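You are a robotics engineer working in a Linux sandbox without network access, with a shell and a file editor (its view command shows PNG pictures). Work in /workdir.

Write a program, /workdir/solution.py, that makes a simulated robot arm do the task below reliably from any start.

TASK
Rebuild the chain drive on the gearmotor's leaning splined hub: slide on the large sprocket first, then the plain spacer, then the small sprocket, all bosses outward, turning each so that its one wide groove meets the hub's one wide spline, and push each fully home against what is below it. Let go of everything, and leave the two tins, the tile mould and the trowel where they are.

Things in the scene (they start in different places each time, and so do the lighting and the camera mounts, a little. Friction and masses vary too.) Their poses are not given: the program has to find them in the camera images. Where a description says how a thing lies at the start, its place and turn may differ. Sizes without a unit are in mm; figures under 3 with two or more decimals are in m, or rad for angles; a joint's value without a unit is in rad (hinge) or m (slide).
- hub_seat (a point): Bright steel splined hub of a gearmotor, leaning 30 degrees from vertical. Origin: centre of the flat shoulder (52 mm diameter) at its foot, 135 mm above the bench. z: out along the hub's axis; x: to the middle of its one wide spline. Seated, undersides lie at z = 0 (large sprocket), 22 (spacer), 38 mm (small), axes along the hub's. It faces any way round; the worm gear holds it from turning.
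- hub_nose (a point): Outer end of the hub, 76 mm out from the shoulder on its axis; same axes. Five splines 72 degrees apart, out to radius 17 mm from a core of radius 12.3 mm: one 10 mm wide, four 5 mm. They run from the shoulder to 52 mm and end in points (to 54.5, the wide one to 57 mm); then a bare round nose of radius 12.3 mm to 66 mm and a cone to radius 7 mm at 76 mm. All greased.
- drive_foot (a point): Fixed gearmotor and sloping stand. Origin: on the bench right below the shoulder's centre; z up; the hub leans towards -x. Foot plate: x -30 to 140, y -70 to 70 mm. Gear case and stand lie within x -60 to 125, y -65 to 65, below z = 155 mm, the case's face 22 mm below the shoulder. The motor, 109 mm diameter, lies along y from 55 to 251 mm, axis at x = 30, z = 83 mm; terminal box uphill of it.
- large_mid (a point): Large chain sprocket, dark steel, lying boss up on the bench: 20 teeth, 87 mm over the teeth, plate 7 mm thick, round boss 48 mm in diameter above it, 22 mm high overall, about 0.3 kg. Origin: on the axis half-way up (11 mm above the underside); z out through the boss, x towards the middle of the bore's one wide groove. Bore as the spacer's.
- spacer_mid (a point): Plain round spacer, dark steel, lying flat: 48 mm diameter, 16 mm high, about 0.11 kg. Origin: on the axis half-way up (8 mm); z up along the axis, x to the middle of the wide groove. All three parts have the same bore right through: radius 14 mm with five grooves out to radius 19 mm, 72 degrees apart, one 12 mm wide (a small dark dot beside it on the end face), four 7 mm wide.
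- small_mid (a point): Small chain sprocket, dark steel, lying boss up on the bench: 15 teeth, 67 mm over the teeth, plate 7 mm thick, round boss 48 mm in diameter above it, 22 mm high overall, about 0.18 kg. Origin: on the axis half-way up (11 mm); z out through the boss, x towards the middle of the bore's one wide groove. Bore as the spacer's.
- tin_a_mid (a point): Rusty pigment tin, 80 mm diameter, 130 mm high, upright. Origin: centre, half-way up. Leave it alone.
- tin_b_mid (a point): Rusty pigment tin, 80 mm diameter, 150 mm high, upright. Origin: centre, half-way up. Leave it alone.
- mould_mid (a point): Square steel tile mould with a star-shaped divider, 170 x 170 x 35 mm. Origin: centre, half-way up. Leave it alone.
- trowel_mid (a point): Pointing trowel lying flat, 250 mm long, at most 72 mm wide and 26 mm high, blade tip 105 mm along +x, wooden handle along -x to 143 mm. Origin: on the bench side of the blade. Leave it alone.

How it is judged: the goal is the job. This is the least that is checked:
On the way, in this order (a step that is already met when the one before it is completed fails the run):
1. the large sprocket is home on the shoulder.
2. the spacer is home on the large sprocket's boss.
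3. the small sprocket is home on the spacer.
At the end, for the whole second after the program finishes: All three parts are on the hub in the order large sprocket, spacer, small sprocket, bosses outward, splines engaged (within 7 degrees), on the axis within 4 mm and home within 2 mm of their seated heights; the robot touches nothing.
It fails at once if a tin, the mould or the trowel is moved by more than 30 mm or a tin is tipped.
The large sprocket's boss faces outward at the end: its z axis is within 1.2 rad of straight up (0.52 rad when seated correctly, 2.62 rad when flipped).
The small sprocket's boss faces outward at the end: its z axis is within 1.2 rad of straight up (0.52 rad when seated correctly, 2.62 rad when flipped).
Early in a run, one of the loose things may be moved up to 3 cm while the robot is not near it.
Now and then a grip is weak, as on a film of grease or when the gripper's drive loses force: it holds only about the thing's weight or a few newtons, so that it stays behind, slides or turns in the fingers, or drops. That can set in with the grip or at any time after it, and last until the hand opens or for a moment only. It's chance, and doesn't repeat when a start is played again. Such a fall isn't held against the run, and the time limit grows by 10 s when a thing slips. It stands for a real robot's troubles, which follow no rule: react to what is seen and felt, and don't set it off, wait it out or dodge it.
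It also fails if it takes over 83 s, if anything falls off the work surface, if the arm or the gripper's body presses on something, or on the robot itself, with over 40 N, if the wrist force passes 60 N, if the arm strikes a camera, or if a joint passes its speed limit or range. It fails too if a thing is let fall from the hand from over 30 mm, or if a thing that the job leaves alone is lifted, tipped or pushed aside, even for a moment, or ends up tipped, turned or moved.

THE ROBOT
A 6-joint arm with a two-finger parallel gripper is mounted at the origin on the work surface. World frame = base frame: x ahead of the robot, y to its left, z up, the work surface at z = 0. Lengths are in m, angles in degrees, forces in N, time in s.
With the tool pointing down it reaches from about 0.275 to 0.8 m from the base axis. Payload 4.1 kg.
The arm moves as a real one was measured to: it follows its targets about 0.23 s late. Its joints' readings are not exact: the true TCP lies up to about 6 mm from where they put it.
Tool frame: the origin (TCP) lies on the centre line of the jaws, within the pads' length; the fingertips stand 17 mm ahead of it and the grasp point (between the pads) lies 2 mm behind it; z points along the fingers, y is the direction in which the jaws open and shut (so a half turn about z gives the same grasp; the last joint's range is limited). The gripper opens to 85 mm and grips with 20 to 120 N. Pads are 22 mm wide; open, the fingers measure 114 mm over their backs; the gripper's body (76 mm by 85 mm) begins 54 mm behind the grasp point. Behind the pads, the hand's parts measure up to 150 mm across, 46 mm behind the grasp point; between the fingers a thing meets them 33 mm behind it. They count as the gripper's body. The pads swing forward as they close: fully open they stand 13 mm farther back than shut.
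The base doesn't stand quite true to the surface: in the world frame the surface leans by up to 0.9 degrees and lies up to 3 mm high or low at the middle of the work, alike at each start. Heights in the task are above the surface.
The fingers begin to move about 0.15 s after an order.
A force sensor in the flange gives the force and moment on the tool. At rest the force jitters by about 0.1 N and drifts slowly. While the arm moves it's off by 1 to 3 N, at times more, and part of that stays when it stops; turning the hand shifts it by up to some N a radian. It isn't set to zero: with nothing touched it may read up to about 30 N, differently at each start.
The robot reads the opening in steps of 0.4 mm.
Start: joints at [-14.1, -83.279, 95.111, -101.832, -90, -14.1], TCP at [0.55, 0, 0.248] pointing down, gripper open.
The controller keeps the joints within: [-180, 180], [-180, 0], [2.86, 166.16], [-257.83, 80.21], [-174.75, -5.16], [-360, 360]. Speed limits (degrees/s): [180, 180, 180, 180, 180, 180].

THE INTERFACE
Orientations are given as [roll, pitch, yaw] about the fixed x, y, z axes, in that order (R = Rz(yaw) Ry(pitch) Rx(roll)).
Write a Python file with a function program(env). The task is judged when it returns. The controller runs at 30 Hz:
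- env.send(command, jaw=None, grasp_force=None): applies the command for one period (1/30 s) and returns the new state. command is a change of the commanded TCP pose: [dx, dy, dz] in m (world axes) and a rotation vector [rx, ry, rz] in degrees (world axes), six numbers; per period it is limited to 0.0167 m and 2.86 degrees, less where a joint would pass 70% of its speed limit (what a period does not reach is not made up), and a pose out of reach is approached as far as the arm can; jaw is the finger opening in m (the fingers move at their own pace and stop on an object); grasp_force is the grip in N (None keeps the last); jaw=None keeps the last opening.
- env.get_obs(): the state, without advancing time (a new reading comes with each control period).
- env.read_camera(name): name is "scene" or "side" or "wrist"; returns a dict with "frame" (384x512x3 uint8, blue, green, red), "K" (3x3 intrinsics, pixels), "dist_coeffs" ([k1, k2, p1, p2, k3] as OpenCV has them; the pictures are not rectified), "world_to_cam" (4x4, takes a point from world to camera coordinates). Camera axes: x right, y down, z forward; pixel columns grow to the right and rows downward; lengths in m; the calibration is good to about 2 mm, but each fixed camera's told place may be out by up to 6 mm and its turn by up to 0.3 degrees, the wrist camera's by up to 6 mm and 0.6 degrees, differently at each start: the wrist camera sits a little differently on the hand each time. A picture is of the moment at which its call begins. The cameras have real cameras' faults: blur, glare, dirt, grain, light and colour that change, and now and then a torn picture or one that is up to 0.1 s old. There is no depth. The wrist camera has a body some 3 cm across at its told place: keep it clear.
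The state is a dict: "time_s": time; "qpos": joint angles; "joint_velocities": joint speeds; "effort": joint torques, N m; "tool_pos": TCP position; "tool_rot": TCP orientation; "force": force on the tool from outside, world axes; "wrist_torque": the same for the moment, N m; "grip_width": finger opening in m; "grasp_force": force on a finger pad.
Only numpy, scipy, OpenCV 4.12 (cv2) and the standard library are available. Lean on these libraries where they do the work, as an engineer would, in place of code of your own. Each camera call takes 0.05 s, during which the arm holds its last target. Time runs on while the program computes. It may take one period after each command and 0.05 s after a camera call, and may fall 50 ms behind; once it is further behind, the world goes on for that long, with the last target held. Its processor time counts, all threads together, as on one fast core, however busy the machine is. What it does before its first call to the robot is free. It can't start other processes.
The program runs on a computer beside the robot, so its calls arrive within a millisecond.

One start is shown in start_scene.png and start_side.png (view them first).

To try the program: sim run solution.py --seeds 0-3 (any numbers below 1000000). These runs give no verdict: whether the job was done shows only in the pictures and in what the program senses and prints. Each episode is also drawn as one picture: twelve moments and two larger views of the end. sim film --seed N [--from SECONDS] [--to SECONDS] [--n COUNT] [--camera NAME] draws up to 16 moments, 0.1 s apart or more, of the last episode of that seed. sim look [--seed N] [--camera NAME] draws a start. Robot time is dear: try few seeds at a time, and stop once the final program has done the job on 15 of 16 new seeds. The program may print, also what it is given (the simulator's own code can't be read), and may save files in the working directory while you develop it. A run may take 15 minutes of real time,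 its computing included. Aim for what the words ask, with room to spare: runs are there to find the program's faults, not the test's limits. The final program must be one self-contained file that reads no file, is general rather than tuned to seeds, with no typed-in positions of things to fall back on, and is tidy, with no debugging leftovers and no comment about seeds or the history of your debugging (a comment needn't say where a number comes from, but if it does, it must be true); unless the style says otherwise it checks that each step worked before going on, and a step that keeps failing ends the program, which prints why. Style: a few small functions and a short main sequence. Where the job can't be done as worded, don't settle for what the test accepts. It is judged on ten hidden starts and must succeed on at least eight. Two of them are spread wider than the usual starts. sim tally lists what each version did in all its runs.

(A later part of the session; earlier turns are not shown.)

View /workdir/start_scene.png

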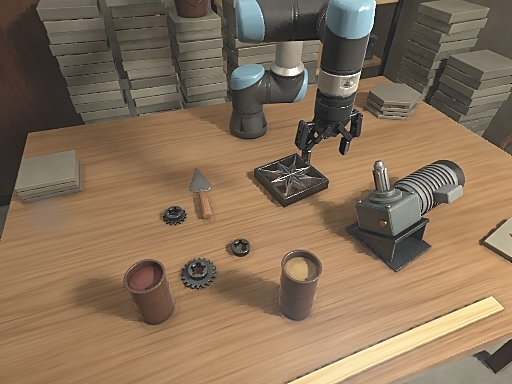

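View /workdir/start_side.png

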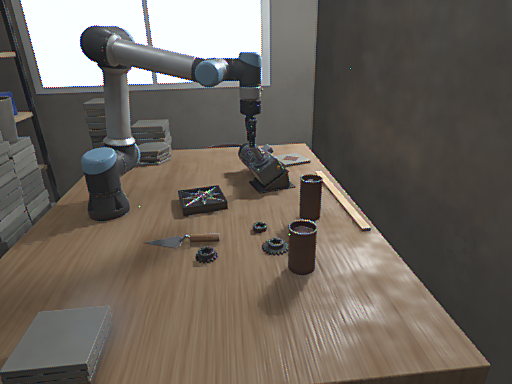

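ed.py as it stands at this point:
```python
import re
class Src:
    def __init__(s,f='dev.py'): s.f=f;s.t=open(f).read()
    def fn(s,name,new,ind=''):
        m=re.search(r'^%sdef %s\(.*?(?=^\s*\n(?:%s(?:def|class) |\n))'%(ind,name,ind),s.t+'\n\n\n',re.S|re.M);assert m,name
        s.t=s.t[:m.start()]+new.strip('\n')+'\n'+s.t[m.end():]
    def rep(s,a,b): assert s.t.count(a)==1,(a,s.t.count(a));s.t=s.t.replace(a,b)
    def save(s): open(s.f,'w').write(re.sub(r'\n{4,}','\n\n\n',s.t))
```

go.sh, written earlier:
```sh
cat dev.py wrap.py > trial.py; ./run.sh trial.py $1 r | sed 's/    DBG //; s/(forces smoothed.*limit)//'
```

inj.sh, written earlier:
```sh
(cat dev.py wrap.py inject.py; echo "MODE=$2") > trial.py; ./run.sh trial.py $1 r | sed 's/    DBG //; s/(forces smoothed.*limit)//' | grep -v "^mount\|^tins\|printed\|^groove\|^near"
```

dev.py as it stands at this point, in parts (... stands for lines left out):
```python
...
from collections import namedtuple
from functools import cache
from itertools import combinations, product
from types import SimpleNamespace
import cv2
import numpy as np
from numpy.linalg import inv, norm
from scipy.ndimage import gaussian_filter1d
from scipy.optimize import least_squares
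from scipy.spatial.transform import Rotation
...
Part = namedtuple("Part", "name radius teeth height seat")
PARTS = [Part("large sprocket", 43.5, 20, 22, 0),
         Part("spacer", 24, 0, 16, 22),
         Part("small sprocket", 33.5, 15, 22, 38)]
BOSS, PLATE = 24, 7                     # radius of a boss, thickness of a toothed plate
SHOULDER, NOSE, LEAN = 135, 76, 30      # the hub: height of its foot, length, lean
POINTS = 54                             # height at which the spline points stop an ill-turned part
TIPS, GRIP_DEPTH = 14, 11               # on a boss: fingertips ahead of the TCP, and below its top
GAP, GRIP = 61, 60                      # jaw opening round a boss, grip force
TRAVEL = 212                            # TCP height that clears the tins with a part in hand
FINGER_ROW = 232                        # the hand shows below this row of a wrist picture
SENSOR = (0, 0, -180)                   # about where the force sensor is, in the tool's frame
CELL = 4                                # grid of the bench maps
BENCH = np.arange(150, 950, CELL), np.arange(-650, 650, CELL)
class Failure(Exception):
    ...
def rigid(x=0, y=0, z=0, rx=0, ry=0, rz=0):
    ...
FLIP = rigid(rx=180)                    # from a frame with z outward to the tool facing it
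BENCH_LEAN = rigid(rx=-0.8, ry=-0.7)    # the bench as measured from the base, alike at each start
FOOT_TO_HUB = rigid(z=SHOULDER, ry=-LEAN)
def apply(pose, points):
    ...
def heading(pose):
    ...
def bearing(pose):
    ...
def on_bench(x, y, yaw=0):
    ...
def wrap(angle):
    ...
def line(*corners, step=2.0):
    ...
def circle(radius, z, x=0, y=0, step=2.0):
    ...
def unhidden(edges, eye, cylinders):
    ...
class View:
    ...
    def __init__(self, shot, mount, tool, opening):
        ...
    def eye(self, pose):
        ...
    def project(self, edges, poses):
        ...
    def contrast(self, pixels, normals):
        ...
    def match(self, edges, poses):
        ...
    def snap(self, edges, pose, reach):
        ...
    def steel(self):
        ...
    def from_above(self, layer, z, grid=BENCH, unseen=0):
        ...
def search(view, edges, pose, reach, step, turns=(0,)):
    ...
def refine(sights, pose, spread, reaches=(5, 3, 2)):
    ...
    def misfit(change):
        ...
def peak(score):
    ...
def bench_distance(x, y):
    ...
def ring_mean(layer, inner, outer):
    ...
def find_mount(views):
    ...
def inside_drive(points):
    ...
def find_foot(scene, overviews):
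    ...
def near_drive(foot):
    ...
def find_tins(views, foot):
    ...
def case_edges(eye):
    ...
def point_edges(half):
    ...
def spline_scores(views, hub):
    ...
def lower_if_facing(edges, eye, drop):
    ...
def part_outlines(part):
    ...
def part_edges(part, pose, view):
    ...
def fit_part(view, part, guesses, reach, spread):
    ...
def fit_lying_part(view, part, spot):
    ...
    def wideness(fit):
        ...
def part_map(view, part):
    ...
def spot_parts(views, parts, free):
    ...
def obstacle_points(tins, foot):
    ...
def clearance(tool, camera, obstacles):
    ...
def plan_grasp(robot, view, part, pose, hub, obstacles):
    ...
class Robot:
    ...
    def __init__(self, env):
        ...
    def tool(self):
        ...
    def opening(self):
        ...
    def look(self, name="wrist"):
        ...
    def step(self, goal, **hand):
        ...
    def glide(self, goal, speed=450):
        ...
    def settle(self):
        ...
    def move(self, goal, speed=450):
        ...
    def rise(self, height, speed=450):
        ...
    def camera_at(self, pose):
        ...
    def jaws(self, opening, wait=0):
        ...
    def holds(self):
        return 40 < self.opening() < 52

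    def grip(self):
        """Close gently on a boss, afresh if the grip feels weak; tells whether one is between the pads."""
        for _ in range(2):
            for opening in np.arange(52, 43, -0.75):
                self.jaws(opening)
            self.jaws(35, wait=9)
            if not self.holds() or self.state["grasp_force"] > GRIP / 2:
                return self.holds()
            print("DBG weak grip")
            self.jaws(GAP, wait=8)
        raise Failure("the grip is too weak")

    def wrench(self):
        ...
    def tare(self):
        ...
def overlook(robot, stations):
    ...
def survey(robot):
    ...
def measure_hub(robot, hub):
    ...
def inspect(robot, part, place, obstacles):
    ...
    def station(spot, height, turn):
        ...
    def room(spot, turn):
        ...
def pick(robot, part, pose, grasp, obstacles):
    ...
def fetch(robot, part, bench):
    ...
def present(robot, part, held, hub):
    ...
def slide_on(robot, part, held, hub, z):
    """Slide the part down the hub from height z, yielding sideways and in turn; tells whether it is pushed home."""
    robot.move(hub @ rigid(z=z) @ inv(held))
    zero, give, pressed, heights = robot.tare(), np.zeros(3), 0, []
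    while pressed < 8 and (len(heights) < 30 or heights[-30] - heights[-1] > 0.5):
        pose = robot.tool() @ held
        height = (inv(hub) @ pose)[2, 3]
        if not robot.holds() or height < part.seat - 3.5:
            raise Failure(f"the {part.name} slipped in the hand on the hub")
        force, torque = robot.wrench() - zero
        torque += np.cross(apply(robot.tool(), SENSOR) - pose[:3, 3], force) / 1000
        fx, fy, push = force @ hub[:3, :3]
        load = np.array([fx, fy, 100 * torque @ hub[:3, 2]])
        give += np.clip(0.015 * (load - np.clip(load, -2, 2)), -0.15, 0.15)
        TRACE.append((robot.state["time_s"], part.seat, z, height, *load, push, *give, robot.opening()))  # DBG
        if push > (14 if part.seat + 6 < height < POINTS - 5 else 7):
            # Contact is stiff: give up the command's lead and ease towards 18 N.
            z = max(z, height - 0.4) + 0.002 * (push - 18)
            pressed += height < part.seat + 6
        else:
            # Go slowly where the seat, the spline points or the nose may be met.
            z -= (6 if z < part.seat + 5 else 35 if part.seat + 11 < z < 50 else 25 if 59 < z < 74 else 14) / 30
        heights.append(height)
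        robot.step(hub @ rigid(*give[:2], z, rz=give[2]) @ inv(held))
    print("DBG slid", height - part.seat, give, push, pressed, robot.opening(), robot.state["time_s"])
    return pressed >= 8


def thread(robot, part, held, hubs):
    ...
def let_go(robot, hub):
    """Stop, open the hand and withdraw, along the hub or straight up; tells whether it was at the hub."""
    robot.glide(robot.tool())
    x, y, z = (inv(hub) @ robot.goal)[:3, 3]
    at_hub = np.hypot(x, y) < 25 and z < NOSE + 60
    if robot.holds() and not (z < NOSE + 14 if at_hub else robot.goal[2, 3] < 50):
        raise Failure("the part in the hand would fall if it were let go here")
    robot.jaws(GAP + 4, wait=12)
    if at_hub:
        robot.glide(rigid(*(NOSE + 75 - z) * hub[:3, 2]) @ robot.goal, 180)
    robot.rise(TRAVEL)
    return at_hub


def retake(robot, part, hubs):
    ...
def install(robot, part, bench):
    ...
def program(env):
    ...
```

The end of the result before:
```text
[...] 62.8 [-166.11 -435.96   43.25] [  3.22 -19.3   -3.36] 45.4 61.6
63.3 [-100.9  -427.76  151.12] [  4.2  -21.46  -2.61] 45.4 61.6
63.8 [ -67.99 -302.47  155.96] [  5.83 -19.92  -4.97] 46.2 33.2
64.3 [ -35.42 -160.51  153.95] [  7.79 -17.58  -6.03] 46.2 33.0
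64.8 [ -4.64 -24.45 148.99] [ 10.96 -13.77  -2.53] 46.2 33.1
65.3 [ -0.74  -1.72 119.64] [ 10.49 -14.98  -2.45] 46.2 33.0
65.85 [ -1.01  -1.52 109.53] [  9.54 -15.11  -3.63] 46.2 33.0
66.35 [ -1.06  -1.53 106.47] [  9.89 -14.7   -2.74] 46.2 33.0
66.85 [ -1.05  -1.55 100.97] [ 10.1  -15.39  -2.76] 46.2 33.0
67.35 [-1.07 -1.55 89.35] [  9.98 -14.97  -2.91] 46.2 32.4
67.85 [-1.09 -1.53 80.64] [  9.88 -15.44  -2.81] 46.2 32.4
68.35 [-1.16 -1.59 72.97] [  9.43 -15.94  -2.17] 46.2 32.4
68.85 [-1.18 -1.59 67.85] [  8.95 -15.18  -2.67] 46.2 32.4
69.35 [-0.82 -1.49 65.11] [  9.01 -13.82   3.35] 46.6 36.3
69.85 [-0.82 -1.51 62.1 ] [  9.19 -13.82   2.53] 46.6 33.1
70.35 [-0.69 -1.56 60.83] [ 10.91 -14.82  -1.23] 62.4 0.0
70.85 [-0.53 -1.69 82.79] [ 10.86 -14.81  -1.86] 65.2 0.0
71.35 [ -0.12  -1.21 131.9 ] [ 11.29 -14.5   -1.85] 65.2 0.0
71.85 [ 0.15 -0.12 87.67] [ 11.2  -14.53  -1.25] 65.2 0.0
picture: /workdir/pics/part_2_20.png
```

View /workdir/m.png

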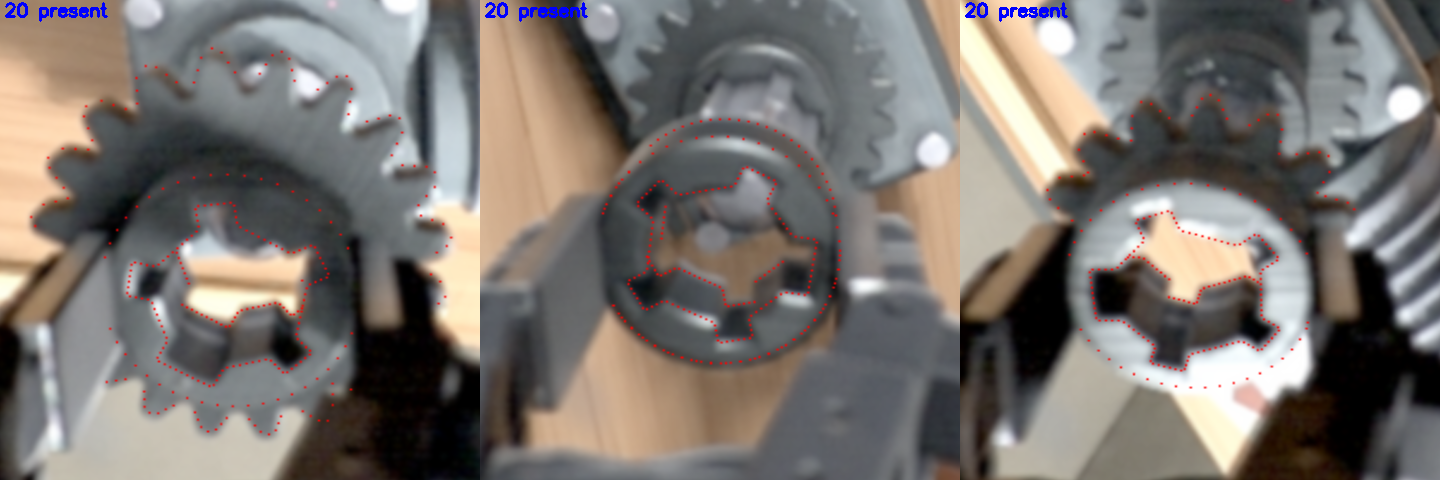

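```bash
cd /workdir; python3 - <<'E'
from ed import *
s=Src()
s.rep('return 40 < self.opening() < 52','return 42 < self.opening() < 52')
s.rep('self.jaws(35, wait=9)','self.jaws(40, wait=9)       # no farther: emptied jaws would swing forward onto the part')
s.rep('''            raise Failure(f"the {part.name} slipped in the hand on the hub")''','''            robot.glide(rigid(*3 * hub[:3, 2]) @ robot.tool())
            raise Failure(f"the {part.name} slipped in the hand on the hub")''')
s.rep('''    """Stop, open the hand and withdraw, along the hub or straight up; tells whether it was at the hub."""
    robot.glide(robot.tool())
''','''    """Open the hand and withdraw, along the hub or straight up; tells whether it was at the hub."""
''')
s.save()
E
bash inj.sh 19 "['low','low','']"; ./go.sh 21-24 | grep -v "^mount\|^tins\|drawn\|printed\|is home\|^near\|^groove"; cat > mk.sh <<'E'
grep -v 'DBG' dev.py > solution.py
E
sh mk.sh; sed -n '/finding things/,$p' solution.py | head -c 24000 >/dev/null; wc solution.py
```

```bash
cd /workdir; sed -n '1,50p;/finding things/,$p' solution.py
```

```text
seed 19: ran (70.58 s, 0.43 s of it while the program computed)
  peaks : {'wrist_N': 38.54, 'joint_speed': 0.55}
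spots [ 638.   -214.      0.87  502.   -434.      0.9   494.   -242.      0.85]
hub [608.16 188.58 138.78] -0.2 [292, 76, 4, 148, 220] [60.16 41.06 40.38 36.53 36.21] 43.83 8.47
inspect large sprocket [0.87 0.15 0.35] [ 632.87 -210.45    9.36] 0.41 40 11.8
grasp (25, 0, -43, -10, 0.016723357)
    Mishap: the large sprocket stayed behind.
inspect large sprocket [0.84 0.15 0.34] [ 632.98 -210.48    9.33] 0.37 40 19.23
grasp (24, 0, -4, -19, 0.027783062)
held [ 0.95  0.12 -0.95] -0.89 0.34 [ 1.45  0.32 -1.85] 0.33 45.42 25.7
    INJECT low 28.92
    Mishap: the large sprocket slipped in the hand on the hub.
slid 0.48 [ 0.   -0.57 -0.05] 18.11 8 45.42 35.98
    The large sprocket is home.
inspect spacer [0.05 0.92 0.36] [ 502.07 -429.56    9.79] 0.51 40 40.73
grasp (60, 0, -8, 114, 0.09625424)
held [ 0.13  0.35 -0.19] -0.28 0.38 [ 0.55  0.51 -0.79] 0.38 45.42 48.32
    INJECT low 51.37
slid 5.49 [ 0.   -1.17  0.88] 24.53 8 45.03 52.13
    The spacer is home.
inspect small sprocket [0.18 0.33 0.85] [ 486.55 -236.56    5.17] 0.42 40 56.52
grasp (100, 0, 3, 129, 0.032446057)
held [-0.33  1.22  0.32] 0.28 0.36 [-0.31  1.02  0.93] 0.36 45.42 63.77
slid 1.01 [ 0.   -0.78  0.14] 15.11 8 45.42 67.72
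    The small sprocket is home.
seed 19 drawn, picture: /workdir/pics/film_49_19.png
1 run
seed 21: ran (57.38 s, 0.39 s of it while the program computed)
  peaks : {'wrist_N': 17.02, 'joint_speed': 0.62}
spots [ 590.   -142.      0.89  522.   -230.      0.96  514.   -498.      0.78]
hub [639.44 129.05 139.46] 0.21 [46, 190, 118, 262, 334] [60.43 36.34 34.42 34.14 30.59] 40.36 8.43
inspect large sprocket [0.79 0.12 0.33] [ 588.52 -137.97    7.83] 0.42 40 11.43
grasp (26, 0, -14, -43, 0.037222587)
held [ 1.28  0.62 -1.11] -1.16 0.37 [ 1.29  0.6  -1.42] 0.36 45.42 17.89
slid 0.94 [0.39 0.12 0.15] 13.27 8 45.42 22.94
inspect spacer [0.04 0.91 0.35] [ 521.77 -226.89    8.26] 0.55 40 27.19
grasp (100, 0, 2, -2, 0.116462424)
held [ 0.52  0.79 -0.01] 0.53 0.41 [ 0.69  1.02 -0.3 ] 0.42 45.03 32.58
slid 2.26 [0.56 0.2  0.61] 13.55 8 45.03 36.83
inspect small sprocket [0.2  0.29 0.85] [ 537.58 -491.25   11.33] 0.45 30.09 41.27
grasp (22, 14, -125, 180, 0.023231894)
held [ 0.38  0.17 -0.11] 0.37 0.35 [0.3  0.19 0.05] 0.36 45.03 50.52
slid 0.78 [ 0.94  0.27 -0.74] 11.64 8 45.03 54.54
seed 22: ran (58.88 s, 0.4 s of it while the program computed)
  peaks : {'wrist_N': 17.21, 'joint_speed': 0.49}
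spots [ 530.   -302.      0.88  650.   -270.      0.97  546.   -106.      0.86]
hub [602.2   55.89 139.23] 20.06 [345, 201, 129, 273, 57] [87.57 63.39 61.61 58.05 55.77] 69.65 8.49
inspect large sprocket [0.85 0.11 0.29] [ 519.48 -286.69    7.28] 0.4 40 11.72
grasp (29, 0, -51, -15, 0.02680392)
held [ 0.93  0.48 -1.19] -0.26 0.46 [ 2.11  0.73 -3.  ] 0.46 45.82 18.53
slid -0.37 [-0.27  0.26  0.04] 18.11 8 45.82 23.78
inspect spacer [0.07 0.82 0.36] [ 646.5 -265.9   10.5] 0.48 34.81 27.77
grasp (19, 0, 127, 133, 0.098272786)
held [-0.24  0.68 -0.18] 0.48 0.38 [ 0.74  1.   -1.89] 0.38 45.42 36.22
slid 0.13 [-0.02  0.    0.25] 10.51 8 45.42 40.8
inspect small sprocket [0.18 0.34 0.8 ] [ 546.1  -103.34    5.12] 0.41 40 44.78
grasp (37, 0, -5, -160, 0.037588798)
held [-0.9   0.38 -0.12] 0.04 0.44 [ 0.35  0.9  -2.13] 0.44 45.42 52.0
slid 0.9 [0.   0.   0.22] 11.06 8 45.42 56.02
seed 23: ran (58.65 s, 0.43 s of it while the program computed)
  peaks : {'wrist_N': 13.53, 'joint_speed': 0.61}
spots [ 462.   -350.      0.84  374.   -458.      0.94  606.   -346.      0.83]
hub [632.4  136.96 137.95] 1.81 [54, 126, 198, 342, 270] [100.06  57.08  55.51  55.18  45.96] 60.15 8.45
inspect large sprocket [0.81 0.1  0.32] [ 462.33 -345.49    6.68] 0.46 40 11.88
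grasp (100, 0, -1, 6, 0.046371788)
held [ 1.02  0.67 -1.03] -0.24 0.37 [ 1.07  0.76 -1.31] 0.37 45.42 18.48
slid 1.72 [-0.01  0.    0.01] 13.74 8 45.42 23.43
inspect spacer [0.08 0.87 0.32] [ 380.56 -449.71    7.9 ] 0.55 40 27.92
grasp (100, 0, -80, -24, 0.08448266)
held [-0.1   0.16  0.52] -0.8 0.49 [-0.38  0.1   1.03] 0.49 45.82 34.73
slid 0.33 [0.   0.   0.06] 10.12 8 45.82 39.28
inspect small sprocket [0.22 0.3  0.79] [ 602.79 -336.32    9.62] 0.46 40 43.43
grasp (23, 0, -172, 47, 0.054730125)
held [-0.32  0.49 -0.01] 0.24 0.45 [-0.81  0.4   0.69] 0.46 45.42 52.0
slid 2.12 [-0.08  0.02 -0.  ] 12.35 8 45.42 55.78
seed 24: ran (60.08 s, 0.4 s of it while the program computed)
  peaks : {'wrist_N': 13.64, 'joint_speed': 0.53}
spots [ 702.   -218.      0.64  586.   -266.      0.91  438.   -242.      0.6 ]
hub [599.22  94.43 138.3 ] 15.62 [21, 93, 165, 309, 237] [72.61 59.25 54.99 49.97 41.53] 62.78 8.5
hub [599.2   94.49 138.44] 15.62 [22, 94, 166, 310, 238] [95.05 63.   62.52 57.12 49.57] 76.12 10.03
inspect large sprocket [0.65 0.1  0.34] [ 699.69 -217.66    7.91] 0.48 40 13.23
grasp (28, 0, -109, 51, 0.023188435)
held [ 0.02 -0.29 -0.12] -0.16 0.41 [ 0.35 -0.39 -0.71] 0.4 45.82 20.9
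slid -0.9 [ 0.    0.   -0.49] 14.96 8 45.82 26.25
inspect spacer [0.04 0.84 0.25] [ 590.16 -269.47    6.83] 0.59 40 30.47
grasp (70, 0, 98, -104, 0.034425642)
held [-0.22  0.14  0.  ] 0.12 0.37 [-1.81  0.17  1.75] 0.41 45.42 38.48
slid 0.13 [0. 0. 0.] 10.95 8 45.42 43.1
inspect small sprocket [0.17 0.46 0.53] [ 435.42 -245.75    4.17] 0.48 40 46.98
grasp (100, 0, -45, 31, 0.03511022)
held [ 1.26 -0.1  -0.09] 0.06 0.34 [ 1.86  0.09 -0.94] 0.35 45.42 52.93
slid -0.39 [ 0.    0.   -0.01] 12.13 8 45.42 57.18
4 run
  790  5006 38071 solution.py
```

```text
"""Rebuild the chain drive: large sprocket, spacer and small sprocket onto the splined hub.

Lengths are in mm, angles in degrees, forces in N; poses are 4x4 matrices.
Things are found roughly by colour, then exactly by fitting their edges in wrist pictures.
"""
from collections import namedtuple
from functools import cache
from itertools import combinations, product
from types import SimpleNamespace

import cv2
import numpy as np
from numpy.linalg import inv, norm
from scipy.ndimage import gaussian_filter1d
from scipy.optimize import least_squares
from scipy.spatial.transform import Rotation

cv2.setNumThreads(1)

Part = namedtuple("Part", "name radius teeth height seat")
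PARTS = [Part("large sprocket", 43.5, 20, 22, 0),
         Part("spacer", 24, 0, 16, 22),
         Part("small sprocket", 33.5, 15, 22, 38)]
BOSS, PLATE = 24, 7                     # radius of a boss, thickness of a toothed plate
SHOULDER, NOSE, LEAN = 135, 76, 30      # the hub: height of its foot, length, lean
POINTS = 54                             # height at which the spline points stop an ill-turned part
TIPS, GRIP_DEPTH = 14, 11               # on a boss: fingertips ahead of the TCP, and below its top
GAP, GRIP = 61, 60                      # jaw opening round a boss, grip force
TRAVEL = 212                            # TCP height that clears the tins with a part in hand
FINGER_ROW = 232                        # the hand shows below this row of a wrist picture
SENSOR = (0, 0, -180)                   # about where the force sensor is, in the tool's frame
CELL = 4                                # grid of the bench maps
BENCH = np.arange(150, 950, CELL), np.arange(-650, 650, CELL)


class Failure(Exception):
    """A step did not work; the message says why."""


# ---------------------------------------------------------------- geometry

def rigid(x=0, y=0, z=0, rx=0, ry=0, rz=0):
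    pose = np.eye(4)
    pose[:3, :3] = cv2.Rodrigues(np.radians([rx, ry, rz]))[0]
    pose[:3, 3] = x, y, z
    return pose


FLIP = rigid(rx=180)                    # from a frame with z outward to the tool facing it
BENCH_LEAN = rigid(rx=-0.8, ry=-0.7)    # the bench as measured from the base, alike at each start
# ---------------------------------------------------------------- finding things

def find_mount(views):
    """Correction to the wrist camera's told place, from where it sees the open finger pads."""
    pads = [line((11, side * 49, 4), (11, side * 42.6, 4), (-11, side * 42.6, 4), (-11, side * 42.6, -20), step=1)
            for side in (-1, 1)] + [line((11, y, 3), (11, y, -8), step=1) for y in (-50, 50)]
    pads = np.vstack(pads) - (1.2, 0, 0)    # measured offset of this outline
    fits = []
    for view in views:
        seen = refine([(view, pads)], search(view, pads, view.tool, 10, 1), [4, 4, 4, 0, 0, 0.6])
        fits.append((view.match(pads, seen)[0], inv(view.pose) @ view.tool @ inv(seen) @ view.pose))
    quality, mount = max(fits, key=lambda fit: fit[0])
    if quality < 0.3:
        raise Failure("the wrist camera does not see the finger pads")
    return mount


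def inside_drive(points):
    """Which points, in the frame of the drive's foot, lie within the gearmotor."""
    x, y, z = np.moveaxis(points, -1, 0)
    up, _, out = np.moveaxis(apply(inv(FOOT_TO_HUB), points), -1, 0)
    return ((abs(x - 55) < 85) & (abs(y) < 70) & (z < 8)
            | (np.hypot(x - 30, z - 83) < 54) & (abs(y - 153) < 98)
            | (abs(up) < 54) & (abs(y) < 55) & (out < -22) & (x < 115)
            | (np.hypot(up, y) < 17) & (abs(out - 27) < 49))


def find_foot(scene, overviews):
    """Rough pose of the drive's foot: match its sections to the space that all views see as grey."""
    half = 66
    span = CELL * np.arange(-half, half + 1)
    masks = [(scene, scene.steel())] + [(view, view.steel()[:FINGER_ROW]) for view in overviews]
    layers = []
    for z in (4, 85, 125, 175):
        fixed, *wrist = [view.from_above(mask, z, unseen=np.nan) for view, mask in masks]
        hull = np.fmin(fixed, np.nan_to_num(np.fmin.reduce(wrist), nan=0.25))
        section = np.float32(inside_drive(np.stack(np.broadcast_arrays(span[:, None], span, z), -1)))
        layers.append((cv2.pyrDown(hull), cv2.pyrDown(section - 0.8 * cv2.GaussianBlur(section, (0, 0), 6))))
    fits = []
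    for yaw in range(-180, 180, 8):
        turn = cv2.getRotationMatrix2D((half / 2, half / 2), yaw, 1)
        score = sum(cv2.filter2D(hull, -1, cv2.warpAffine(section, turn, section.shape),
                                 borderType=cv2.BORDER_REPLICATE) for hull, section in layers)
        fits.append((*peak(cv2.pyrUp(score)[:len(BENCH[0]), :len(BENCH[1])]), yaw))
    x, y, _, yaw = max(fits, key=lambda fit: fit[2])
    return on_bench(x, y, yaw)


def near_drive(foot):
    """Map of the bench cells taken by the gearmotor."""
    cells = np.stack(np.broadcast_arrays(BENCH[0][:, None], BENCH[1], 0), -1)
    x, y, _ = np.moveaxis(apply(inv(foot), cells), -1, 0)
    return (x > -70) & (x < 160) & (y > -85) & (y < 280)


def find_tins(views, foot):
    """Centres of the tins that show: dark columns that have a round rim on top."""
    darks = []
    for view in views:
        green = view.image[..., 1]
        wood = np.percentile(view.from_above(green, 0)[::4, ::4], 75)
        darks.append(np.clip(2.5 * (0.85 - green / wood), 0, 1).astype(np.float32))
    hull = np.mean([np.min([view.from_above(dark, z, unseen=0.7) for view, dark in zip(views, darks)], axis=0)
                    for z in (15, 40, 65)], axis=0)
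    score = (ring_mean(hull, 0, 38) - ring_mean(hull, 48, 68)) * ~near_drive(foot)
    rim, found = circle(39, 0, step=6), []
    for _ in range(5):
        x, y, darkness = peak(score)
        score[bench_distance(x, y) < 70] = 0
        span = range(-21, 22, 3)
        poses = np.array([rigid(x + dx, y + dy, z) for dx, dy, z in product(span, span, (130, 150))])
        roundness = np.mean([view.match(rim, poses) for view in views], axis=0)
        found.append((darkness * roundness.max(), poses[np.argmax(roundness)][:2, 3]))
    found.sort(key=lambda tin: -tin[0])
    return [centre for quality, centre in found[:2] if quality > 0.14]


def case_edges(eye):
    """Edges of the gear case and of the hub's round parts, in the hub's frame with x uphill."""
    edges = [circle(39.8, -13.5, step=3), circle(25.8, 0), circle(12.5, 68, step=1.5), circle(7, NOSE)]
    edges += [circle(6.2, -17.2, x, y) for x, y in product((-44.2, 44.2), repeat=2)]
    edges += [line((x, -44, -30), (x, 44, -30), step=4) for x in (-55.2, 55.2)]
    edges += [line((-44, -55.2, -30), (44, -55.2, -30), step=4)]
    return unhidden(np.vstack(edges), eye, [(26, 0), (17, 52), (12, 68)])


def point_edges(half):
    """Edges of the roof-shaped point of a spline that lies along x and is 2 * half wide."""
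    roof = [(-half, 52), (0, 52 + half), (half, 52)]
    return np.vstack([line((12.8, y, z), (16.6, y, z), step=0.6) for y, z in roof]
                     + [line(*[(16.8, y, z) for y, z in roof], step=1.2)])


def spline_scores(views, hub):
    """Evidence that the wide spline lies at each whole degree round the hub."""
    turns = np.array([rigid(rz=angle) for angle in range(360)])
    narrow, wide = np.zeros((2, 360))
    for view, (total, half) in product(views, ((narrow, 2.5), (wide, 5))):
        edges, eye = point_edges(half), view.eye(hub)
        points = edges[:, 0] @ turns[:, :3, :3].transpose(0, 2, 1)
        at_nose = points + (eye - points) * (68 - points[..., 2:]) / (eye[2] - points[..., 2:])
        contrast, whole = view.contrast(*view.project(edges, hub @ turns))
        total += np.sum(contrast / (whole + view.grain) * (norm(at_nose[..., :2], axis=2) > 13.3), axis=1)
    return gaussian_filter1d(wide + sum(np.roll(narrow, 72 * k) for k in range(1, 5)), 2, mode="wrap")


def lower_if_facing(edges, eye, drop):
    """An outline's samples, those whose wall faces the eye lowered to its foot, and which those are."""
    along, sight = edges[:, 1] - edges[:, 0], eye - edges[:, 0]
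    facing = along[:, 1] * sight[:, 0] > along[:, 0] * sight[:, 1]
    return edges - np.multiply.outer(facing * drop, [(0, 0, 1)]), facing


@cache
def part_outlines(part):
    """The upper edges of a part's bore and outside, with the steel on their left."""
    bore = [corner for k, half in enumerate((6, 3.5, 3.5, 3.5, 3.5)) for corner in apply(
        rigid(z=part.height, rz=72 * k),
        [(14.8 - half / 6, -half, 0), (18.7, -half, 0), (18.7, half, 0), (14.8 - half / 6, half, 0)])]
    outside = circle(BOSS, part.height - 0.8)
    if part.teeth:
        tip, root = part.radius, part.radius - 6.6
        tooth = line((root, -4, 6.8), (tip, -1.2, 5), (tip, 1.2, 5), (root, 4, 6.8), step=2.2)
        outside = np.vstack([apply(rigid(rz=360 * k / part.teeth), tooth) for k in range(part.teeth)])
    return line(bore[0], *bore[::-1], step=1.2), outside


def part_edges(part, pose, view):
    """Edges of a part that show past its own boss and the fingers; origin on its underside."""
    eye = view.eye(pose)
    bore, outside = part_outlines(part)
    outside, _ = lower_if_facing(outside, eye, 2 * outside[:, 0, 2] - (PLATE if part.teeth else part.height))
    below, facing = lower_if_facing(bore, eye, part.height - 0.5)
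    at_top = below[:, 0] + (eye - below[:, 0]) * part.height / eye[2]
    edges = np.vstack([bore, below[facing & (norm(at_top[:, :2], axis=1) < 14)],
                       circle(BOSS, part.height - 0.8, step=3),
                       unhidden(outside, eye, [(BOSS - 0.7, part.height - 1)])])
    points = apply(inv(view.tool) @ pose, edges[:, 0])
    rays = points + np.linspace(0, 0.6, 30)[:, None, None] * (view.eye(view.tool) - points)
    x, y, z = np.moveaxis(rays, -1, 0)
    pad = max(view.opening / 2, BOSS)
    return edges[~np.any((abs(x) < 12.5) & (abs(y) > pad - 1) & (abs(y) < pad + 12) & (z < TIPS), axis=0)]


def fit_part(view, part, guesses, reach, spread):
    """The pose of a part near the best of the guesses, and how well it shows there."""
    tries = [search(view, part_edges(part, guess, view)[::3], guess, reach, 1, (-4, 0, 4)) for guess in guesses]
    pose = max(tries, key=lambda tried: view.match(part_edges(part, tried, view), tried)[0])
    edges = part_edges(part, pose, view)
    pose = refine([(view, edges)], pose, spread, (3, 2))
    return pose, view.match(edges, pose)[0]


def fit_lying_part(view, part, spot):
    """Pose of a part on the bench with x to its wide groove, and how well it shows."""
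    def wideness(fit):
        wide, narrow = (np.vstack([line((14.3, y, part.height), (18.3, y, part.height), step=0.5)
                                   for y in (-half, half)]) for half in (6, 3.5))
        return 8 * fit[1] + view.match(wide, fit[0])[0] - view.match(narrow, fit[0])[0]

    spread = [3, 3, 0.5, 0, 0, 5]
    pose, _ = fit_part(view, part, [on_bench(*spot, yaw) for yaw in range(0, 72, 12)], 7, spread)
    fits = [fit_part(view, part, [pose @ rigid(rz=72 * k)], 1, spread) for k in range(5)]
    return max(fits, key=wideness)


def part_map(view, part):
    """Bench map of how much each place looks like a grey ring of the part's size amid wood."""
    steel = view.from_above(view.steel(), 10, unseen=0.3)
    ring = np.minimum(ring_mean(steel, 16, part.radius - 1), ring_mean(steel, part.radius - 9, part.radius - 2))
    return ring - ring_mean(steel, part.radius + 2, part.radius + 9) - 0.2 * ring_mean(steel, 0, 7)


def spot_parts(views, parts, free):
    """Rough positions of the parts: the likeliest places, weighted by the map `free`, that lie apart."""
    options = []
    for part in parts:
        score = np.max([part_map(view, part) for view in views], axis=0) * free
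        options.append([])
        for _ in range(4):
            options[-1].append(peak(score))
            score[bench_distance(*options[-1][-1][:2]) < 45] = 0
    apart = [places for places in product(*options)
             if all(norm(np.subtract(a, b)[:2]) > 45 for a, b in combinations(places, 2))]
    best = max(apart, key=lambda places: sum(place[2] for place in places), default=())
    return {part: place[:2] for part, place in zip(parts, best) if place[2] > 0.38}


# ---------------------------------------------------------------- planning a grasp

def obstacle_points(tins, foot):
    """Points on the tall things that the hand must keep clear of."""
    grid = np.mgrid[-60:141:10, -70:261:10, 5:211:10].reshape(3, -1).T
    return np.vstack([apply(foot, grid[inside_drive(grid)])]
                     + [circle(41, z, x, y, step=8)[:, 0] for x, y in tins for z in range(20, 161, 20)])


def clearance(tool, camera, obstacles):
    """Least distance from the obstacle points to the fingers, links, body and camera; 0 if out of reach."""
    if not 270 < norm(apply(tool, (0, 0, -250))[:2]) < 800:
        return 0
    boxes = np.array([[(0, 0, -6), (13, 47, 20)], [(0, 0, -60), (20, 75, 36)],
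                      [(0, 0, -150), (38, 43, 94)], [camera[:3, 3], (20, 20, 20)]])
    outside = np.abs(apply(inv(tool), obstacles)[:, None] - boxes[:, 0]) - boxes[:, 1]
    return norm(np.maximum(outside, 0), axis=2).min(initial=100)


def plan_grasp(robot, view, part, pose, hub, obstacles):
    """The tool's pose in the part's frame: clear of other things, with little turning to do."""
    span = np.arange(-60, 61)
    xx, _, yy = cv2.split(view.from_above(view.tensor, pose[2, 3] + 10, (pose[0, 3] + span, pose[1, 3] + span)))
    clutter = (xx + yy) / (xx + yy + (3 * view.grain) ** 2) * (np.hypot(span[:, None], span) > part.radius + 4)
    fingers = np.array([(x, side * y, 0) for x, y, side in product(range(-16, 17, 2), range(30, 52, 2), (-1, 1))])
    obstacles = obstacles[norm(obstacles[:, :2] - pose[:2, 3], axis=1) < 150]
    plans = []
    for spin, tilt in product(range(0, 360, 10), range(-21, 22, 7)):
        grasp = rigid(z=part.height - GRIP_DEPTH + abs(tilt) / 8, rz=spin) @ rigid(ry=tilt) @ rigid(z=TIPS) @ FLIP
        tool = pose @ grasp
        rows, columns = np.round(fingers @ tool[:2, :3].T + 60).astype(int).T
        to_grasp, to_hub = wrap(heading(tool) - heading(robot.goal)), wrap(heading(hub @ grasp) - heading(tool))
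        wrist = robot.state["qpos"][5] - np.cumsum([to_grasp, to_hub])
        room = clearance(tool, robot.camera, obstacles)
        cost = (max(0, 25 - room) ** 2 / 30 + 12 * clutter[rows, columns].mean() + abs(tilt) / 4
                + abs(to_grasp) / 100 + abs(wrist[1]) / 300)
        if np.abs(wrist).max() < 240 and room > 5:
            plans.append((cost, grasp, (round(room), tilt, round(to_grasp), round(to_hub), clutter[rows, columns].mean())))
    if not plans:
        raise Failure(f"no room to grasp the {part.name}")
    return min(plans, key=lambda plan: plan[0])[1]


# ---------------------------------------------------------------- the arm

class Robot:
    """The arm, its hand and its cameras; `goal` is the commanded TCP pose."""

    def __init__(self, env):
        self.env = env
< truncated lines 289-304 >
...mount if name == "wrist" else np.eye(4),
                    self.tool(), self.opening())

    def step(self, goal, **hand):
        turn = Rotation.from_matrix(goal[:3, :3] @ self.goal[:3, :3].T).as_rotvec(degrees=True)
        self.state = self.env.send(np.r_[(goal - self.goal)[:3, 3] / 1000, turn], **hand)
        self.goal = goal

    def glide(self, goal, speed=450):
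        """Command a straight move, within the controller's limits, without waiting for the arm."""
        start = self.goal
        change = inv(start) @ goal
        twist = np.degrees(np.arctan2(change[1, 0] - change[0, 1], change[0, 0] + change[1, 1]))
        wrist = self.state["qpos"][5] + twist + bearing(goal) - bearing(start)
        if abs(wrist) > 310 and abs(twist) > 25:    # the last joint would near its limit
            twist -= 360 * np.sign(wrist)
        swing = Rotation.from_matrix((change @ rigid(rz=-twist))[:3, :3]).as_rotvec(degrees=True)
        shift, turn = change[:3, 3], np.hypot(twist, norm(swing))
        periods = 1 + int(max(30 * norm(shift) / speed, turn / 2.8, (turn + norm(shift) / 4.5) / 3.9))
        for share in np.arange(1, periods + 1) / periods:
            self.step(start @ rigid(*share * shift, *share * swing) @ rigid(rz=share * twist))

    def settle(self):
        for period in range(45):
            self.step(self.goal)
            if period > 5 and np.abs(self.state["joint_velocities"]).max() < 0.5:
                break

    def move(self, goal, speed=450):
        """Move and come to rest, making up once for what the controller left out."""
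        for _ in range(2):
            self.glide(goal, speed)
            self.settle()
            error = inv(goal) @ self.tool() - np.eye(4)
            if norm(error[:3, 3]) < 3 and norm(error[:3, :3]) < 0.02:
                return
            self.goal = self.tool()
        raise Failure("the arm did not reach its target")

    def rise(self, height, speed=450):
        """Go straight up, until the arm is nearly at the height."""
        if self.goal[2, 3] < height:
            self.glide(rigid(z=height - self.goal[2, 3]) @ self.goal, speed)
            for _ in range(15):
                if self.tool()[2, 3] < height - 40:
                    self.step(self.goal)

    def camera_at(self, pose):
        """The tool pose that faces a frame and has the wrist camera at its origin."""
        return pose @ FLIP @ rigid(*-self.camera[:3, 3])

    def jaws(self, opening, wait=0):
        for _ in range(1 + wait):
            self.step(self.goal, jaw=opening / 1000, grasp_force=GRIP)

    def holds(self):
        return 42 < self.opening() < 52

    def grip(self):
        """Close gently on a boss, afresh if the grip feels weak; tells whether one is between the pads."""
        for _ in range(2):
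            for opening in np.arange(52, 43, -0.75):
                self.jaws(opening)
            self.jaws(40, wait=9)       # no farther: emptied jaws would swing forward onto the part
            if not self.holds() or self.state["grasp_force"] > GRIP / 2:
                return self.holds()
            self.jaws(GAP, wait=8)
        raise Failure("the grip is too weak")

    def wrench(self):
        return np.array([self.state["force"], self.state["wrist_torque"]])

    def tare(self):
        readings = []
        for _ in range(3):
            self.step(self.goal)
            readings.append(self.wrench())
        return np.mean(readings, axis=0)


# ---------------------------------------------------------------- the steps

def overlook(robot, stations):
    """Wrist pictures of the work area from high above the stations."""
    robot.jaws(85)
    views = []
    for x, y in stations:
        robot.move(rigid(x, y, 460) @ FLIP)
        views.append(robot.look())
    return views


def survey(robot):
    """Calibrate the wrist camera; find the drive's foot, the hub's splines and the parts."""
    views = overlook(robot, [(550, -260), (550, 80)])
    mount = find_mount(views)
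    robot.mount, robot.camera = robot.mount @ mount, robot.camera @ mount
    for view in views:
        view.pose = view.pose @ mount
    fixed = [robot.look("scene"), robot.look("side")]
    foot = find_foot(fixed[0], views)
    free = ~near_drive(foot) & (BENCH[0][:, None] > 190) & (bench_distance(0, 0) < 850)
    return SimpleNamespace(foot=foot, free=free, places=spot_parts(views + fixed[:1], PARTS, free),
                           tins=find_tins(fixed, foot), hubs=measure_hub(robot, foot @ FOOT_TO_HUB))


def measure_hub(robot, hub):
    """Poses of the hub's seat with x to each of its splines, the likeliest wide one first."""
    robot.move(robot.camera_at(hub @ rigid(z=240)))
    views = [robot.look()]
    edges = case_edges(views[0].eye(hub))
    hub = search(views[0], edges[::3], hub, 22, 2, range(-8, 9, 4))
    hub = refine([(views[0], edges)], hub, [5, 5, 5, 1, 0.1, 4])
    if views[0].match(edges, hub)[0] < 0.2:
        raise Failure("the gear case is not where it seemed to be")
    hub = rigid(*hub[:3, 3]) @ BENCH_LEAN @ rigid(rz=heading(hub @ rigid(rz=90)) - 90) @ rigid(ry=-LEAN)
    sides = [180, 90, 0, 270]
    for _ in range(2):
        for side in sides:
            robot.move(robot.camera_at(hub @ rigid(*apply(rigid(rz=side), (22, 0, 175)))))
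            views.append(robot.look())
        hub = refine([(view, case_edges(view.eye(hub))) for view in views], hub, [3, 3, 3, 0.3, 0.3, 1])
        scores = spline_scores(views, hub)
        angles = sorted((np.argmax(scores) + 72 * np.arange(5)) % 360, key=lambda angle: -scores[angle])
        if np.roll(scores, -angles[0])[15:-15].max() < 0.82 * scores.max():
            break
        sides = angles[:2]
    robot.glide(robot.camera_at(hub @ rigid(z=290)))
    return [hub @ rigid(rz=angle) for angle in angles]


def inspect(robot, part, place, obstacles):
    """Look down on a part from far, then near; returns the far view, its pose and whether it lies boss up."""
    def station(spot, height, turn):
        return robot.camera_at(rigid(*spot, height, rz=unwound + turn))

    def room(spot, turn):
        return min(clearance(station(spot, low, turn), robot.camera, obstacles), 40)

    high, low = TRAVEL - robot.camera[2, 3], 205
    unwound = heading(robot.goal) + np.clip(robot.state["qpos"][5], -60, 60)
    turn = max(range(-150, 181, 30), key=lambda angle: room(place, angle) - abs(angle) / 20)
    robot.move(station(place, high, turn))
    far = robot.look()
    likeness = {kind: peak(part_map(far, kind) * (bench_distance(*place) < 45)) for kind in PARTS}
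    *spot, value = likeness[part]
    if value < 0.7 * max(0.3, *(other[2] for other in likeness.values())):
        raise Failure(f"the {part.name} is not where it seemed to be")
    if room(spot, turn) > 22:
        robot.glide(station(spot, high, turn))
        robot.move(station(spot, low, turn))
    view = robot.look()
    pose, quality = fit_lying_part(view, part, spot)
    upright, flipped = view.match(part_outlines(part)[1], [pose, pose @ rigid(z=part.height - PLATE)])
    return far, pose, quality > 0.18 and (upright > flipped or not part.teeth)


def pick(robot, part, pose, grasp, obstacles):
    """Grasp a part by its boss and lift it; returns its pose in the tool's frame."""
    robot.jaws(GAP)
    above = rigid(z=28) @ pose @ grasp
    level = TRAVEL if norm(obstacles[:, :2] - pose[:2, 3], axis=1).min() < 165 else 90
    robot.rise(level)
    robot.glide(rigid(z=level - above[2, 3]) @ above)
    robot.jaws(GAP, wait=5)
    robot.move(above, 300)
    seen, quality = max((fit_part(robot.look(), part, [pose], 6, [3, 3, 2, 0, 0, 5]) for _ in range(2)),
                        key=lambda fit: fit[1])
    if quality < 0.15 or abs(seen[2, 3] - pose[2, 3]) > 6:
        raise Failure(f"the {part.name} is not under the hand")
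    robot.move(seen @ grasp, 120)
    if not robot.grip():
        raise Failure(f"the jaws did not close on the {part.name}")
    held = inv(robot.tool()) @ seen
    robot.rise(TRAVEL + 20, 350)
    if not robot.holds():
        raise Failure(f"the {part.name} stayed behind")
    return held


def fetch(robot, part, bench):
    """Find a part on the bench and pick it up; returns its pose in the tool's frame."""
    if part not in bench.places:
        views = overlook(robot, [(520, -20), (470, -330)]) + [robot.look("scene")]
        bench.places = spot_parts(views, PARTS[PARTS.index(part):], bench.free)
    if part not in bench.places:
        raise Failure(f"the {part.name} is not to be seen, boss up, on the open bench")
    tins = find_tins([robot.look("scene"), robot.look("side")], bench.foot)
    bench.tins = tins if len(tins) == 2 else bench.tins + tins
    obstacles = obstacle_points(bench.tins, bench.foot)
    view, pose, upright = inspect(robot, part, bench.places.pop(part), obstacles)
    if not upright:
        bench.free = bench.free * np.where(bench_distance(*pose[:2, 3]) < 30, 0.7, 1)
        raise Failure(f"what looked like the {part.name} is something else or does not lie flat, boss up")
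    bench.places[part] = pose[:2, 3]
    held = pick(robot, part, pose, plan_grasp(robot, view, part, pose, bench.hubs[0], obstacles), obstacles)
    del bench.places[part]
    return held


def present(robot, part, held, hub):
    """Bring the part before the hub's nose; returns its pose in the hand, allowing for any slip."""
    robot.glide(hub @ rigid(z=NOSE + 50) @ inv(held))
    if robot.holds():
        robot.move(hub @ rigid(z=NOSE + 16) @ inv(held), 150)
    if not robot.holds():
        raise Failure(f"the {part.name} slipped out of the hand")
    view = robot.look()
    slips = [view.tool @ rigid(z=TIPS - GRIP_DEPTH / 2 + slide, ry=tilt) @ rigid(z=GRIP_DEPTH / 2 - TIPS) @ held
             for slide, tilt in product((-3, 1, 5, 9), range(-24, 25, 8))]
    slips += [view.tool @ held @ rigid(rz=turn) for turn in (-24, -12, 12, 24, 36)]
    kept, quality = fit_part(view, part, [view.tool @ held], 1, [0.5, 0.3, 0.2, 0.1, 0.1, 2])
    slipped, rival = fit_part(view, part, slips, 4, [2, 0.5, 2, 0.5, 0.5, 5])
    held = inv(view.tool) @ (slipped if rival > quality + 0.06 else kept)
    return rigid(y=-held[1, 3]) @ held      # the jaws keep it centred


def slide_on(robot, part, held, hub, z):
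    """Slide the part down the hub from height z, yielding sideways and in turn; tells whether it is pushed home."""
    robot.move(hub @ rigid(z=z) @ inv(held))
    zero, give, pressed, heights = robot.tare(), np.zeros(3), 0, []
    while pressed < 8 and (len(heights) < 30 or heights[-30] - heights[-1] > 0.5):
        pose = robot.tool() @ held
        height = (inv(hub) @ pose)[2, 3]
        if not robot.holds() or height < part.seat - 3.5:
            robot.glide(rigid(*3 * hub[:3, 2]) @ robot.tool())
            raise Failure(f"the {part.name} slipped in the hand on the hub")
        force, torque = robot.wrench() - zero
        torque += np.cross(apply(robot.tool(), SENSOR) - pose[:3, 3], force) / 1000
        fx, fy, push = force @ hub[:3, :3]
        load = np.array([fx, fy, 100 * torque @ hub[:3, 2]])
        give += np.clip(0.015 * (load - np.clip(load, -2, 2)), -0.15, 0.15)
        if push > (14 if part.seat + 6 < height < POINTS - 5 else 7):
            # Contact is stiff: give up the command's lead and ease towards 18 N.
            z = max(z, height - 0.4) + 0.002 * (push - 18)
            pressed += height < part.seat + 6
        else:
            # Go slowly where the seat, the spline points or the nose may be met.
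            z -= (6 if z < part.seat + 5 else 35 if part.seat + 11 < z < 50 else 25 if 59 < z < 74 else 14) / 30
        heights.append(height)
        robot.step(hub @ rigid(*give[:2], z, rz=give[2]) @ inv(held))
    return pressed >= 8


def thread(robot, part, held, hubs):
    """Put the held part home on the hub; if the splines block it, lift it and try the next of them."""
    index, height = 0, NOSE
    for _ in range(7):
        if height > POINTS + 8:
            held, height = present(robot, part, held, hubs[index]), NOSE - 3
        if slide_on(robot, part, held, hubs[index], height + 7):
            if part is PARTS[0]:
                hubs.insert(0, hubs.pop(index))
            return
        height = (inv(hubs[index]) @ robot.tool() @ held)[2, 3]
        if height < POINTS - 6:
            raise Failure(f"the {part.name} stopped short of its seat")
        robot.move(rigid(*7 * hubs[0][:3, 2]) @ robot.goal, 60)
        if height <= POINTS + 8:
            index = (index + 1) % len(hubs)
    raise Failure(f"the {part.name} does not pass the splines at any turn")


def let_go(robot, hub):
    """Open the hand and withdraw, along the hub or straight up; tells whether it was at the hub."""
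    x, y, z = (inv(hub) @ robot.goal)[:3, 3]
    at_hub = np.hypot(x, y) < 25 and z < NOSE + 60
    if robot.holds() and not (z < NOSE + 14 if at_hub else robot.goal[2, 3] < 50):
        raise Failure("the part in the hand would fall if it were let go here")
    robot.jaws(GAP + 4, wait=12)
    if at_hub:
        robot.glide(rigid(*(NOSE + 75 - z) * hub[:3, 2]) @ robot.goal, 180)
    robot.rise(TRAVEL)
    return at_hub


def retake(robot, part, hubs):
    """Feel for a loose part on the spline points, then on its seat, and push it home; tells if it was there."""
    hub = hubs[0]
    grasp = rigid(z=part.height - GRIP_DEPTH + TIPS + 1, rz=heading(inv(hub) @ robot.goal)) @ FLIP
    robot.glide(hub @ rigid(z=NOSE + 16) @ grasp, 150)
    robot.move(hub @ rigid(z=POINTS - (0 if part.teeth else 9)) @ grasp, 100)
    if robot.grip():
        thread(robot, part, inv(robot.tool()) @ hub @ rigid(z=POINTS - 2), hubs)
        return True
    robot.jaws(GAP, wait=10)
    robot.move(hub @ rigid(z=part.seat) @ grasp, 100)
    if not robot.grip():
        let_go(robot, hub)
        return False
    if not slide_on(robot, part, inv(grasp), hub, part.seat + 3):
        raise Failure(f"the {part.name} stopped short of its seat")
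    return True


def install(robot, part, bench):
    """Put one part home on the hub and let go of it, starting again after a mishap."""
    at_hub = False
    for _ in range(4):
        try:
            if not (at_hub and retake(robot, part, bench.hubs)):
                thread(robot, part, fetch(robot, part, bench), bench.hubs)
            let_go(robot, bench.hubs[0])
            print(f"The {part.name} is home.")
            return
        except Failure as mishap:
            print(f"Mishap: {mishap}.")
            at_hub = let_go(robot, bench.hubs[0])
    raise Failure(f"the {part.name} could not be fitted in four attempts")


def program(env):
    robot = Robot(env)
    try:
        try:
            bench = survey(robot)
        except Failure as mishap:
            print(f"Mishap: {mishap}.")
            robot.rise(350)
            bench = survey(robot)
        for part in PARTS:
            install(robot, part, bench)
    except Failure as reason:
        print(f"Stopped: {reason}.")
    robot.settle()
```

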